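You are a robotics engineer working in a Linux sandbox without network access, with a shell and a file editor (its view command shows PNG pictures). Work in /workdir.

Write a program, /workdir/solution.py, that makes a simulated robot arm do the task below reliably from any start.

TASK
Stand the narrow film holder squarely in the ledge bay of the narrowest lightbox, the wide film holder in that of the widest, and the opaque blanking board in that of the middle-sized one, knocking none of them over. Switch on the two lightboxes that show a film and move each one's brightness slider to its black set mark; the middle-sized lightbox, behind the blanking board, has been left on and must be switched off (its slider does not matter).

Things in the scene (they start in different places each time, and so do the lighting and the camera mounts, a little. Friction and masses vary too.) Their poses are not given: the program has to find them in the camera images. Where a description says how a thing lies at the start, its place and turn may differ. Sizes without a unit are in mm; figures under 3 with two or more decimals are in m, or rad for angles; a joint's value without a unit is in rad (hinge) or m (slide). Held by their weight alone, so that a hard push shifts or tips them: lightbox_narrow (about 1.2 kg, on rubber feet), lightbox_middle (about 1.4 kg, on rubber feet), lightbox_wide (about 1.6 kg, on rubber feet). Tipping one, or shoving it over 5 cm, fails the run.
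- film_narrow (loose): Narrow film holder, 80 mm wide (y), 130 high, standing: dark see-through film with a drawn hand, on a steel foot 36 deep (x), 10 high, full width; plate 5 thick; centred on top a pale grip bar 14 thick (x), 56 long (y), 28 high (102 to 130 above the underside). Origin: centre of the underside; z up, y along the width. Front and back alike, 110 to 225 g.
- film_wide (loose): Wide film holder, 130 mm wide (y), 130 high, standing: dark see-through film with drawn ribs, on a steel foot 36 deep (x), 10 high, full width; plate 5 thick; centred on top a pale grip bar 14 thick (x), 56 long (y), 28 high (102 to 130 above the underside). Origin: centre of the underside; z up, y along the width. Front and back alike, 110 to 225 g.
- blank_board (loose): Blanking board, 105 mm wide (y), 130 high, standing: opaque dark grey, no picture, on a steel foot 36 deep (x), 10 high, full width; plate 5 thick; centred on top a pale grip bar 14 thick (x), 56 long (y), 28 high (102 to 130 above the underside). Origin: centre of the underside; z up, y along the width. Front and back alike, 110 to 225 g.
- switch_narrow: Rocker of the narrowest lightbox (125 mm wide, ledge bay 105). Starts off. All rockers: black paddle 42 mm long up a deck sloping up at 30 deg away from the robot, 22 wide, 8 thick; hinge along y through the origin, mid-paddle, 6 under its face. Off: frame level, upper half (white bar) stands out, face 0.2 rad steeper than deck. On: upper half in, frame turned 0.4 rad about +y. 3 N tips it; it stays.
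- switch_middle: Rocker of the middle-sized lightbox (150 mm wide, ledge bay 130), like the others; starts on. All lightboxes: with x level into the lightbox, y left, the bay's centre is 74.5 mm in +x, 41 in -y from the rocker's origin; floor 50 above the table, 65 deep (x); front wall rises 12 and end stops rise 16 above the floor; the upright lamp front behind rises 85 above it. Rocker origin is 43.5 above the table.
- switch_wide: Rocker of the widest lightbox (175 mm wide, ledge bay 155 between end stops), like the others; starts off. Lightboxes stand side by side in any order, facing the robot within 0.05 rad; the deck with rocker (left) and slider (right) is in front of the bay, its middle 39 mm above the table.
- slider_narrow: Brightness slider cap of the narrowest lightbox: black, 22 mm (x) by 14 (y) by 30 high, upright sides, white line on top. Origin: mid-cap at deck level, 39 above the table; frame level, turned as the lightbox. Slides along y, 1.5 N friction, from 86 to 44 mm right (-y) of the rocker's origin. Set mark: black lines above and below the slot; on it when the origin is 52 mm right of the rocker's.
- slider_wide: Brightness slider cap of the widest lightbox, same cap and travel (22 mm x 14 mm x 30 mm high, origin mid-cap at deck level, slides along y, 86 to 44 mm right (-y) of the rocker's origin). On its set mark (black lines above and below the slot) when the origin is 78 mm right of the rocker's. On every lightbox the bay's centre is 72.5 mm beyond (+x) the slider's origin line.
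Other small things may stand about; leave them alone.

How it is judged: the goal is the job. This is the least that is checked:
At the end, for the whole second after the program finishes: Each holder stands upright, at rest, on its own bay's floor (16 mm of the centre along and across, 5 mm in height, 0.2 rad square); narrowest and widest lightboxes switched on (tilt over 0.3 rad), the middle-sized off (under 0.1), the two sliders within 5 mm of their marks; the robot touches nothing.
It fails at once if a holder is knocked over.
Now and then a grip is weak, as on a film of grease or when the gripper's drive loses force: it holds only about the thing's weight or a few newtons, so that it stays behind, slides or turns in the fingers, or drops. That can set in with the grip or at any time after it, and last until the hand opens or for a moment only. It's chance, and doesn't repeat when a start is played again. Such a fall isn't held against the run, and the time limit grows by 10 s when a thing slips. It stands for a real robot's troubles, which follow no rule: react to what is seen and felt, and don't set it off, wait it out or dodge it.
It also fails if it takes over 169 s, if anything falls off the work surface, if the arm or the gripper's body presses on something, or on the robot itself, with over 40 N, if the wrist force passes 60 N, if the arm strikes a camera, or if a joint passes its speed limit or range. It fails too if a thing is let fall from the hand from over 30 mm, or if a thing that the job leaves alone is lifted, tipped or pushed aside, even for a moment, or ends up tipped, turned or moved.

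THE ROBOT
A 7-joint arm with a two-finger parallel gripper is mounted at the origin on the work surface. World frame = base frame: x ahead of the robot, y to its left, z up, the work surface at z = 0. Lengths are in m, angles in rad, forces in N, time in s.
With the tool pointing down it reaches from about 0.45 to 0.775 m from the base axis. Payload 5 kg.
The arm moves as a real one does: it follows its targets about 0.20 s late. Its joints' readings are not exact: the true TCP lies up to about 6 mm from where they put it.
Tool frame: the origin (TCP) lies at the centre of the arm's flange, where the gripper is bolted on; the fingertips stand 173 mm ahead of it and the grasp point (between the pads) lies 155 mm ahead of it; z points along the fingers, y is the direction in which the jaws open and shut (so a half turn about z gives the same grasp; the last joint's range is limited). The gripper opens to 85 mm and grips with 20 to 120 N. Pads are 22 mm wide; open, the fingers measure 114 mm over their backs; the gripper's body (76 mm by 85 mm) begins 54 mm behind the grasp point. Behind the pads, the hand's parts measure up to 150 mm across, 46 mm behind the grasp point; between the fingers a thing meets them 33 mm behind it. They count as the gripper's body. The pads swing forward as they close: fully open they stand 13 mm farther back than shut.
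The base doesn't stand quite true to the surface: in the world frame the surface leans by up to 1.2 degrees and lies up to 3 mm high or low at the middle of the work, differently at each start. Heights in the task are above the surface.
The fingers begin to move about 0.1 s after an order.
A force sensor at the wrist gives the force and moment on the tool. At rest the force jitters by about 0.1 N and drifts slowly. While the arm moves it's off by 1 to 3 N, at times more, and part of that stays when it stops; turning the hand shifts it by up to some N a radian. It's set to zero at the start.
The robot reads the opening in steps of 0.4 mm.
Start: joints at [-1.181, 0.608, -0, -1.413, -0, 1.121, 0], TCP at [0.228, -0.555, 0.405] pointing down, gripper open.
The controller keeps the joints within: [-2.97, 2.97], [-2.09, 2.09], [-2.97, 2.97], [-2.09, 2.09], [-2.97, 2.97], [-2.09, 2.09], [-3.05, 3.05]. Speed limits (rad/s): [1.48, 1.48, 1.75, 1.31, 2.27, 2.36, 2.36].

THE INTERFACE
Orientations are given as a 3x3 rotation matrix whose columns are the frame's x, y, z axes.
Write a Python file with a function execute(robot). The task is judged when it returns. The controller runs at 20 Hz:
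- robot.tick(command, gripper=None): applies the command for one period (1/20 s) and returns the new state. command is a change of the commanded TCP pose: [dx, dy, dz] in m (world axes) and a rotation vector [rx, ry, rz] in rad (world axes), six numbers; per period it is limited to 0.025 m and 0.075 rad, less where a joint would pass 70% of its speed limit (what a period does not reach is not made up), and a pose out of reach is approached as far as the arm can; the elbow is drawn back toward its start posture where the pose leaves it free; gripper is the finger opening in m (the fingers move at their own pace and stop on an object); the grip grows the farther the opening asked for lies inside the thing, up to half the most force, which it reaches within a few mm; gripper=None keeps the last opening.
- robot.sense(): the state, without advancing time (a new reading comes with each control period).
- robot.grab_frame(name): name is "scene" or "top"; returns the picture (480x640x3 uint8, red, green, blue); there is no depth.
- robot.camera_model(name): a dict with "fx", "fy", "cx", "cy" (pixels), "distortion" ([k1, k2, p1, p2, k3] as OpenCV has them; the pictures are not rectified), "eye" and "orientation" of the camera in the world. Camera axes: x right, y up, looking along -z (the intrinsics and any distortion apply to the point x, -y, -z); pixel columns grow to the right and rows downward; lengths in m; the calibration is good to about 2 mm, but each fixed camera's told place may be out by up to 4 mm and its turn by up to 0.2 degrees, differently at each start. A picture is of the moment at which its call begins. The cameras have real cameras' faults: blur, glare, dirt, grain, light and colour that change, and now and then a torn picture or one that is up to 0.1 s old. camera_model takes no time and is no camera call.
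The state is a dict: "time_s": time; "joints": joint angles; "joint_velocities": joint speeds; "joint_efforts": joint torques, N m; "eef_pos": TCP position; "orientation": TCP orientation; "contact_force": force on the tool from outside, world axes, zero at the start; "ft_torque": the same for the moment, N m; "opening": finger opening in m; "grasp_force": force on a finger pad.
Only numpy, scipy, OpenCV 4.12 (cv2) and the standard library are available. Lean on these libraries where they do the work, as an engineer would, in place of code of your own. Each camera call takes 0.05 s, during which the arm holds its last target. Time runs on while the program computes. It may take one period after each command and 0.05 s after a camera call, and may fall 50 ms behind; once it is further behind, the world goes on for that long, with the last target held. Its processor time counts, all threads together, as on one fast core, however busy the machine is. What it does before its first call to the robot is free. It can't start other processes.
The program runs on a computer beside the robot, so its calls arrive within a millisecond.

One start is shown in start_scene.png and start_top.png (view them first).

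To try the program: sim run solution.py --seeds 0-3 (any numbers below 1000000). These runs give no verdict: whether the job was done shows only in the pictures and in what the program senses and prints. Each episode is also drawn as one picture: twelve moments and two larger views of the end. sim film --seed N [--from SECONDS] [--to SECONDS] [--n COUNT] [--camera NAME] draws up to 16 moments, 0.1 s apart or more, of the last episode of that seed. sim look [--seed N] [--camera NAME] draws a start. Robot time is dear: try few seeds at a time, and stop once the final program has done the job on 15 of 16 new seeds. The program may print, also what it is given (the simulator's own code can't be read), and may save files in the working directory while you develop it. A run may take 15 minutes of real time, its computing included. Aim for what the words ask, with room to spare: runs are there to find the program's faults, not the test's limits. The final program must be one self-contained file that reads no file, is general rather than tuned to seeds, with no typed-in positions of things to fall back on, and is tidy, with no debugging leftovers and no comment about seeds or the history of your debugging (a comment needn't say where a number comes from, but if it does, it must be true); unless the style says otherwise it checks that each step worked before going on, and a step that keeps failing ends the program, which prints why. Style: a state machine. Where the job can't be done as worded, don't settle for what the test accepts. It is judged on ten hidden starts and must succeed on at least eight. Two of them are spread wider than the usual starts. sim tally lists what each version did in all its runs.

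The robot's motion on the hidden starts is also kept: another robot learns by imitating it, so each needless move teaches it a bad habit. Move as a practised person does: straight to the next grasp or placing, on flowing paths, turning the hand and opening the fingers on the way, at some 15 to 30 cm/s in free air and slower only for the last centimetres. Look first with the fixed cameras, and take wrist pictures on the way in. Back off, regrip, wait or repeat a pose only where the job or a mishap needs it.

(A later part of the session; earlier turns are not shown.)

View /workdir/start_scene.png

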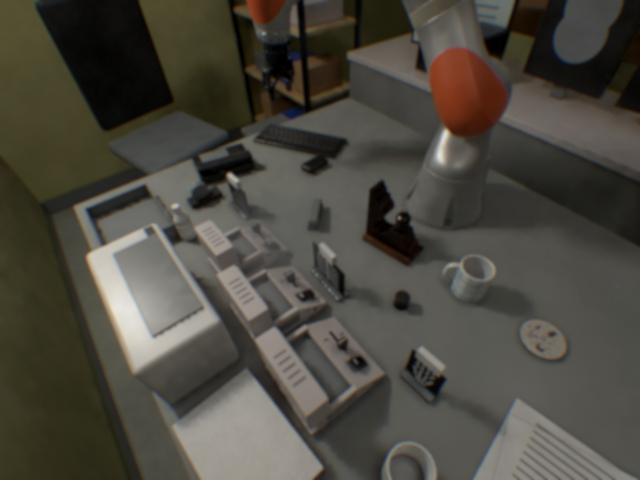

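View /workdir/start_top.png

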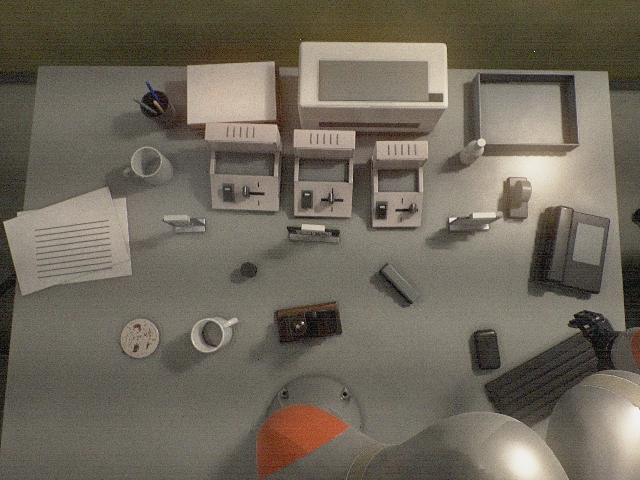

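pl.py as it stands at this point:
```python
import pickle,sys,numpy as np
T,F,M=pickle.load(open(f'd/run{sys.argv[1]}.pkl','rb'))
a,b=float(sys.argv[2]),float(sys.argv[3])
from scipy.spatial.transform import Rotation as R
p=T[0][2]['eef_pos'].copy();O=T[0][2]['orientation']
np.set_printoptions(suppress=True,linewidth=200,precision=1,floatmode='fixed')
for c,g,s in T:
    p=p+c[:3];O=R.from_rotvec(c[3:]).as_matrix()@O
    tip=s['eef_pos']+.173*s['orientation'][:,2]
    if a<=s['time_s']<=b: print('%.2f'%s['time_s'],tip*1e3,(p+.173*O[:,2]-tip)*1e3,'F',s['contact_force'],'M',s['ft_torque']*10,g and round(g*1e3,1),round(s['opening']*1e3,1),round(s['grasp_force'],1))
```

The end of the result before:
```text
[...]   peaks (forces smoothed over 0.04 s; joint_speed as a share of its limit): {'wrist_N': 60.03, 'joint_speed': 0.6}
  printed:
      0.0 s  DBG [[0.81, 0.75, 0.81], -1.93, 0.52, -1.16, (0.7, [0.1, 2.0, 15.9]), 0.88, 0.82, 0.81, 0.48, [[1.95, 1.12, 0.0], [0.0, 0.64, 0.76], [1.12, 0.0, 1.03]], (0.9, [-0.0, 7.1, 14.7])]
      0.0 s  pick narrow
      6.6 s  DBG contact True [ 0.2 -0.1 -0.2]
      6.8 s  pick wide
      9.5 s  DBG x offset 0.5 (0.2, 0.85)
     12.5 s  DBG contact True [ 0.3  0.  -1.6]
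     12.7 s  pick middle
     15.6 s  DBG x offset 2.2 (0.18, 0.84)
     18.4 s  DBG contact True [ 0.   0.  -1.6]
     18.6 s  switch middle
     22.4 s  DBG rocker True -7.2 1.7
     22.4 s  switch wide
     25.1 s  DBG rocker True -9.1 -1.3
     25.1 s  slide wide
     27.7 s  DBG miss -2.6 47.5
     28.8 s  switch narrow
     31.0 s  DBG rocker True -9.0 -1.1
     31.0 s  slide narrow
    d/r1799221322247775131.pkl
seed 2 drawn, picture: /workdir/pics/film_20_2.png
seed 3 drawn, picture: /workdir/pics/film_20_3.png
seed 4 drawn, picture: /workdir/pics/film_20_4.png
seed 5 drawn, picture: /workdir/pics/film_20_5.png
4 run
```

```bash
cd /workdir; python3 pl.py 5 30.2 31.2; echo; python3 pl.py 5 21.6 22.7; cat > pk.py <<'E'
import pickle,sys,numpy as np
np.set_printoptions(suppress=True,linewidth=200,precision=2)
for sd in sys.argv[1:]:
    T,F,M=pickle.load(open(f'd/run{sd}.pkl','rb'))
    t=np.array([s['time_s'] for _,_,s in T]); f=np.array([np.linalg.norm(s['contact_force']) for _,_,s in T])
    q=np.array([s['joints'] for _,_,s in T]); v=abs(np.array([s['joint_velocities'] for _,_,s in T]))/[1.48,1.48,1.75,1.31,2.27,2.36,2.36]
    print(sd,'peaks',[(round(t[i],1),round(f[i])) for i in range(1,len(f)-1) if f[i]>15 and f[i]>=max(f[i-1],f[i+1])])
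    print('   v',v.max(0),t[v.argmax(0)],'q',abs(q).max(0),'gaps',[(round(t[i],1),round(d,2)) for i,d in enumerate(np.diff(t)) if d>.06])
E
python3 pk.py 2 3 4 5 | sed 's/np.float64//g'
```

```text
30.23 [ 539.2 -152.7   63.5] [ 1.7 -0.3 -4.3] F [-2.5 -1.1 -0.9] M [-1.4  6.0  0.8] None 4.9 0.0
30.27 [ 539.7 -152.8   62.2] [ 1.5 -0.2 -3.7] F [-2.3 -1.7 -0.9] M [-1.4  5.8  0.9] None 4.9 0.0
30.32 [ 540.2 -152.9   61.1] [ 1.3 -0.1 -3.3] F [-2.6 -1.7 -0.9] M [-1.6  5.8  0.8] None 4.9 0.0
30.38 [ 540.5 -152.9   60.2] [ 1.2 -0.1 -3.1] F [-2.7 -1.6 -0.9] M [-1.4  5.5  0.8] None 4.9 0.0
30.43 [ 540.9 -153.0   59.3] [ 1.2 -0.1 -2.9] F [-2.5 -1.5 -0.7] M [-1.5  5.8  0.8] None 4.9 0.0
30.48 [ 541.3 -153.0   58.6] [ 1.1 -0.0 -2.9] F [-2.5 -1.1  4.0] M [-0.5  1.3  1.2] None 4.9 2.3
30.52 [ 541.8 -153.0   58.0] [ 0.8  0.0 -3.0] F [-0.6 -0.8  5.8] M [ 0.4 -3.3  1.4] None 4.9 2.8
30.57 [ 542.4 -153.0   57.4] [ 0.5  0.0 -3.1] F [ 1.1 -0.4  7.6] M [ 0.7 -7.7  1.6] None 4.9 3.2
30.62 [ 542.9 -153.1   56.8] [ 0.3  0.0 -3.2] F [ 1.6 -0.4  8.0] M [ 0.5 -9.0  1.6] None 4.9 3.2
30.68 [ 543.2 -153.1   56.1] [ 0.3  0.1 -3.2] F [ 1.0 -1.0  6.7] M [-0.3 -6.7  1.2] None 4.9 2.8
30.73 [ 543.4 -153.1   55.4] [ 0.4  0.1 -3.1] F [ 0.7 -1.2  6.0] M [-0.8 -6.3  0.8] None 4.9 2.6
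30.77 [ 543.6 -153.1   54.7] [ 0.4  0.1 -3.1] F [ 0.5 -1.4  5.5] M [-1.3 -5.3  0.7] None 4.9 2.4
30.82 [ 543.9 -153.1   53.9] [ 0.5  0.1 -3.1] F [ 0.2 -1.9  5.3] M [-1.6 -4.4  1.0] None 4.9 2.2
30.88 [ 544.1 -153.1   53.2] [ 0.5  0.1 -3.1] F [ 0.6 -1.5  7.9] M [-0.5 -7.6  0.9] None 4.9 3.5
30.93 [ 544.6 -153.1   52.6] [ 0.3  0.1 -3.2] F [-0.2 -1.2 12.0] M [-0.2 -9.4  1.2] None 4.9 5.7
30.98 [ 544.9 -153.1   52.1] [ 0.2  0.1 -3.3] F [-12.5   0.4  36.6] M [ 3.4 -2.1  2.7] None 4.9 19.4
31.02 [ 545.2 -153.1   51.7] [-0.8  0.0  1.8] F [-24.1   2.1  59.4] M [7.3 4.0 4.0] None 4.9 32.2

21.62 [552.6 233.3  48.5] [ 1.3 -0.0 -3.1] F [-2.5 -1.5 -0.9] M [-1.2  5.6  0.8] None 4.9 0.0
21.68 [553.0 233.3  47.6] [ 1.2 -0.0 -2.9] F [-2.5 -1.6 -0.8] M [-1.4  5.8  0.8] None 4.9 0.0
21.73 [553.3 233.3  46.8] [ 1.2 -0.0 -2.8] F [-2.4 -1.8 -1.0] M [-1.3  5.6  0.9] None 4.9 0.0
21.77 [553.6 233.3  46.1] [ 1.1 -0.0 -2.7] F [-2.4 -1.7 -0.4] M [-1.3  5.6  0.9] None 4.9 0.0
21.82 [553.9 233.3  45.3] [ 1.1 -0.0 -2.7] F [-3.2 -1.5  1.4] M [-1.4  6.3  0.9] None 4.9 1.3
21.88 [554.1 233.3  44.6] [ 1.2 -0.0 -2.7] F [-5.9 -1.3  1.3] M [-1.1 10.8  1.0] None 4.9 1.7
21.93 [554.3 233.3  43.8] [ 1.3 -0.0 -2.6] F [-7.2 -1.3  1.4] M [-0.6 13.7  1.2] None 4.9 1.9
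21.98 [554.5 233.3  43.1] [ 1.4 -0.0 -2.5] F [-7.7 -1.3  0.9] M [-0.6 14.7  1.1] None 4.9 2.0
22.02 [554.7 233.3  42.3] [ 1.4 -0.0 -2.5] F [-7.9 -1.3  0.9] M [-0.7 15.5  1.1] None 4.9 2.0
22.07 [555.0 233.3  41.6] [ 1.4  0.0 -2.5] F [-7.8 -1.2  0.4] M [-0.8 15.9  1.0] None 4.9 2.0
22.12 [555.3 233.3  40.9] [ 1.4  0.0 -2.5] F [-8.4 -0.8  0.0] M [-0.3 16.7  1.2] None 4.9 2.1
22.18 [555.5 233.3  40.2] [ 1.5  0.0 -2.5] F [-8.0 -1.0  0.2] M [-0.4 16.4  1.0] None 4.9 2.0
22.23 [555.8 233.3  39.5] [ 1.5  0.0 -2.5] F [-8.1 -1.0 -0.1] M [-0.3 16.7  1.2] None 4.9 2.1
22.27 [556.1 233.3  38.8] [ 1.5  0.0 -2.4] F [-8.2 -0.9 -0.1] M [-0.5 16.7  1.3] None 4.9 2.0
22.32 [556.4 233.3  38.1] [ 1.5  0.0 -2.4] F [-7.7 -1.1 -0.4] M [-0.5 16.0  0.9] None 4.9 2.0
22.38 [556.6 233.3  37.5] [ 1.5 -0.0 -2.5] F [-12.3  -1.3  10.6] M [-1.3 15.1  1.0] None 4.9 7.4
22.43 [557.1 233.4  37.0] [-1.0 -0.1  1.9] F [-16.2  -2.1  21.6] M [-2.8 14.0  0.0] None 4.9 13.1
22.48 [557.2 233.5  36.9] [-1.5 -0.2  3.0] F [-15.5  -2.5  20.5] M [-3.3 13.1  0.1] None 4.9 12.5
22.52 [556.9 233.5  37.5] [-2.5 -0.1  5.6] F [-8.1 -2.2  8.0] M [-2.0  9.0  0.6] None 4.9 5.4
22.57 [556.4 233.4  38.4] [-4.1 -0.0  9.8] F [-1.9 -2.0 -1.7] M [-1.5  5.6  1.0] None 4.9 0.0
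22.62 [555.6 233.3  40.2] [-6.2  0.1 15.4] F [-2.1 -1.8 -1.7] M [-1.3  5.6  0.9] None 4.9 0.0
22.68 [554.3 233.3  43.2] [-8.7  0.1 21.7] F [-2.0 -1.4 -2.3] M [-1.4  5.6  0.8] None 4.9 0.0
2 peaks [((9.3), 27), ((14.8), 32), ((20.9), 33), ((24.5), 40), ((31.0), 38), ((34.6), 23), ((34.8), 23), ((35.0), 23), ((37.0), 35)]
   v [0.7  0.4  0.29 0.59 0.12 0.36 0.47] [29.3  23.35 29.3   7.75 37.95 37.9  22.7 ] q [1.18 1.02 0.34 2.06 0.17 1.32 2.39] gaps []
3 peaks [((6.3), 28), ((11.9), 24), ((18.0), 26), ((22.0), 34), ((27.8), 51), ((33.8), 37)]
   v [0.7  0.38 0.28 0.6  0.21 0.38 0.33] [32.17 20.72 32.17 10.92 20.27 34.77  4.92] q [1.18 0.95 0.49 2.08 0.6  1.16 2.37] gaps [((9.2), (0.1))]
4 peaks [((7.0), 25), ((13.3), 24), ((19.7), 29), ((23.2), 41), ((29.6), 35), ((35.9), 42)]
   v [0.67 0.38 0.25 0.6  0.11 0.36 0.51] [28.19 22.14 28.19 14.54 36.89 36.79 21.54] q [1.18 0.94 0.37 2.09 0.12 1.18 2.13] gaps [((10.4), (0.1))]
5 peaks [((6.6), 34), ((12.5), 34), ((22.4), 27), ((25.1), 57)]
   v [0.6  0.41 0.23 0.6  0.2  0.22 0.37] [23.62 20.98 29.57 11.12 20.48 10.28  1.98] q [1.18 0.87 0.3  2.06 0.57 1.15 2.09] gaps [((9.5), (0.1)), ((15.6), (0.1))]
```

```bash
cd /workdir; python3 - <<'E'
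import pickle,numpy as np
np.set_printoptions(suppress=True,linewidth=200,precision=3)
for sd in (2,3,4,5):
  T,F,M=pickle.load(open(f'd/run{sd}.pkl','rb'))
  for c,g,s in T[::4]:
    if abs(s['joints'][3])>2.065: print(sd,round(s['time_s'],1),s['joints'],s['eef_pos']+.173*s['orientation'][:,2],s['orientation'][:,2])
E
python3 pl.py 2 28.9 31 | awk 'NR%3==0'; python3 pl.py 2 33 35.2| awk 'NR%2==0'
```

View /workdir/pics/film_20_2.png

```text
3 31.9 [-0.173  0.545  0.136 -2.067 -0.284  0.157  0.205] [ 0.531 -0.025  0.098] [ 0.374  0.001 -0.928]
3 32.1 [-0.371  0.544  0.23  -2.083 -0.296  0.156  0.101] [ 0.519 -0.073  0.098] [ 0.373  0.    -0.928]
3 32.3 [-0.577  0.559  0.328 -2.08  -0.308  0.17  -0.009] [ 0.508 -0.123  0.098] [ 0.373  0.    -0.928]
4 28.3 [-0.046  0.518 -0.011 -2.085  0.117  0.204 -0.139] [ 0.511 -0.023  0.099] [ 0.331  0.    -0.944]
4 28.5 [ 0.069  0.538 -0.058 -2.087  0.121  0.187 -0.061] [0.51  0.008 0.091] [ 0.326  0.001 -0.945]
4 28.7 [ 0.085  0.6   -0.056 -2.067  0.12   0.145 -0.041] [0.517 0.016 0.068] [ 0.325  0.    -0.946]
4 30.1 [ 0.082  0.596 -0.048 -2.067  0.075  0.15   0.006] [0.517 0.018 0.07 ] [ 0.324 -0.    -0.946]
4 30.3 [ 0.142  0.537 -0.079 -2.08   0.071  0.193  0.046] [0.512 0.031 0.093] [ 0.328 -0.001 -0.945]
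29.00 [538.6 -79.4  98.0] [-3.9 52.6  1.3] F [0.4 1.1 1.0] M [-0.2  4.1 -0.1] 5.0 4.9 0.0
29.15 [536.1 -38.8  98.6] [-3.9 53.9  1.3] F [-0.1  1.0  0.6] M [ 0.0  4.2 -0.2] 5.0 4.9 0.0
29.30 [533.8   0.7  99.2] [-3.9 55.2  1.4] F [-0.1  0.6 -0.5] M [ 0.0  4.2 -0.1] 5.0 4.9 0.0
29.45 [531.7  38.1  99.3] [-0.8 41.7 -4.5] F [0.5 2.0 1.0] M [0.5 4.2 0.2] 5.0 4.9 0.0
29.60 [532.2  64.4  94.6] [  5.5  20.1 -17.0] F [-0.5  1.9  1.2] M [0.7 4.2 0.4] 5.0 4.9 0.0
29.75 [537.4  75.0  80.4] [  8.2   9.4 -22.7] F [-1.2  2.2  0.4] M [0.4 4.0 0.1] None 4.9 0.0
29.90 [544.1  77.7  63.2] [  5.7   6.8 -15.6] F [-1.1  0.9 -0.5] M [-0.2  3.9 -0.0] None 4.9 0.0
30.05 [548.5  78.3  51.9] [ 2.1  6.2 -6.4] F [ 0.0  1.0 -0.2] M [-0.1  4.1 -0.0] None 4.9 0.0
30.20 [550.4  78.5  46.9] [ 1.1  6.0 -3.4] F [-0.5  1.3  0.1] M [-0.1  4.2  0.0] None 4.9 0.0
30.35 [551.5  78.5  44.1] [ 0.8  6.0 -2.7] F [-0.6  1.1  0.5] M [0.0 4.0 0.0] None 4.9 0.0
30.50 [552.1  78.5  41.7] [ 1.0  6.0 -2.5] F [-5.3  1.3  2.5] M [ 0.4 11.9  0.2] None 4.9 2.0
30.65 [552.7  78.5  39.5] [ 1.3  6.0 -2.3] F [-7.3  1.4  1.7] M [ 0.9 15.9  0.4] None 4.9 2.2
30.80 [553.5  78.5  37.3] [ 1.3  6.0 -2.2] F [-7.2  1.4  1.0] M [ 0.8 17.1  0.3] None 4.9 2.3
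30.95 [554.3  78.5  35.3] [ 1.4  5.9 -2.3] F [-17.8   1.3  20.0] M [ 1.4 21.3  0.9] None 4.9 13.0
33.05 [555.3 218.1  62.8] [ 1.0  6.0 -3.3] F [-0.4  1.2  0.1] M [ 0.1  3.9 -0.1] None 33.8 0.0
33.15 [556.1 218.1  60.8] [ 0.2  6.0 -1.3] F [-0.5  1.0  0.2] M [-0.1  4.0 -0.1] None 33.8 0.0
33.25 [556.4 218.1  60.0] [-0.1  6.0 -0.4] F [-0.4  0.8  0.1] M [-0.1  4.0 -0.1] None 33.8 0.0
33.35 [556.6 218.1  59.6] [-0.3  6.0 -0.1] F [-0.3  1.2  0.4] M [-0.2  4.1 -0.1] None 33.8 0.0
33.45 [556.6 218.1  59.5] [-0.3  6.0  0.1] F [-0.4  1.1  0.3] M [-0.1  4.0 -0.3] None 33.8 0.0
33.55 [556.7 218.1  59.4] [-0.4  6.0  0.1] F [-0.5  1.2  0.5] M [-0.1  4.0  0.0] 31.8 33.8 0.0
33.65 [556.7 218.1  59.4] [-0.4  5.9  0.1] F [-0.4  1.2  0.4] M [-0.1  4.0  0.1] 27.8 31.9 0.0
33.75 [556.7 218.1  59.4] [-0.4  5.9  0.1] F [-0.4  1.2  0.3] M [-0.0  4.1 -0.1] 23.8 27.7 0.0
33.85 [556.7 218.2  59.4] [-0.4  5.8  0.1] F [-1.5  2.8  1.7] M [3.1 4.7 1.3] 12.9 23.9 0.8
33.95 [556.7 218.3  59.5] [-0.4  5.8  0.1] F [-1.1  2.6  1.9] M [3.2 3.9 1.2] 12.9 16.0 0.8
34.05 [556.7 218.3  59.5] [-0.4  6.9  0.0] F [-2.9  2.2  5.2] M [2.0 5.0 1.0] None 13.3 23.2
34.15 [556.7 218.8  59.5] [ 0.0 14.7  0.1] F [-4.5 -1.2  8.1] M [-4.0  6.1 -1.2] None 13.3 23.5
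34.25 [556.9 222.7  59.5] [ 0.3 20.7  0.0] F [-5.4 -1.7 11.1] M [-4.0  7.3 -1.0] None 13.3 24.0
34.35 [557.3 230.1  59.6] [ 0.3 22.6 -0.0] F [-9.0 -0.6 16.3] M [-4.0  8.3 -1.0] None 13.3 24.6
34.45 [557.7 238.5  59.6] [-0.0 16.4 -0.1] F [-9.8 -0.2 19.1] M [-3.5  8.7 -1.1] None 13.3 25.2
34.55 [558.0 244.5  59.7] [-0.3 10.4 -0.2] F [-10.4   0.9  20.2] M [-3.1  7.9 -1.1] None 13.3 25.3
34.65 [558.1 247.3  59.8] [-0.4  7.6 -0.2] F [-10.1   0.0  20.7] M [-3.3  7.8 -1.0] None 13.3 25.4
34.75 [558.2 248.4  59.8] [-0.5  6.5 -0.3] F [-10.2  -0.2  20.9] M [-3.2  8.0 -0.8] None 13.3 25.4
34.85 [558.2 248.8  59.8] [-0.5  6.1 -0.3] F [-10.2  -0.4  20.9] M [-3.0  7.8 -0.7] None 13.3 25.4
34.95 [558.2 249.0  59.8] [-0.5  5.9 -0.3] F [-9.7 -0.3 20.3] M [-3.2  7.1 -1.0] None 13.3 25.3
35.05 [558.3 249.1  59.8] [-0.5  5.8 -0.3] F [-9.5 -0.4 20.3] M [-3.3  6.7 -0.8] 26.0 13.3 25.3
35.15 [558.1 249.0  59.4] [-0.8  5.9  1.1] F [-0.5  0.9  0.2] M [-0.1  3.8  0.0] None 25.5 0.0
```

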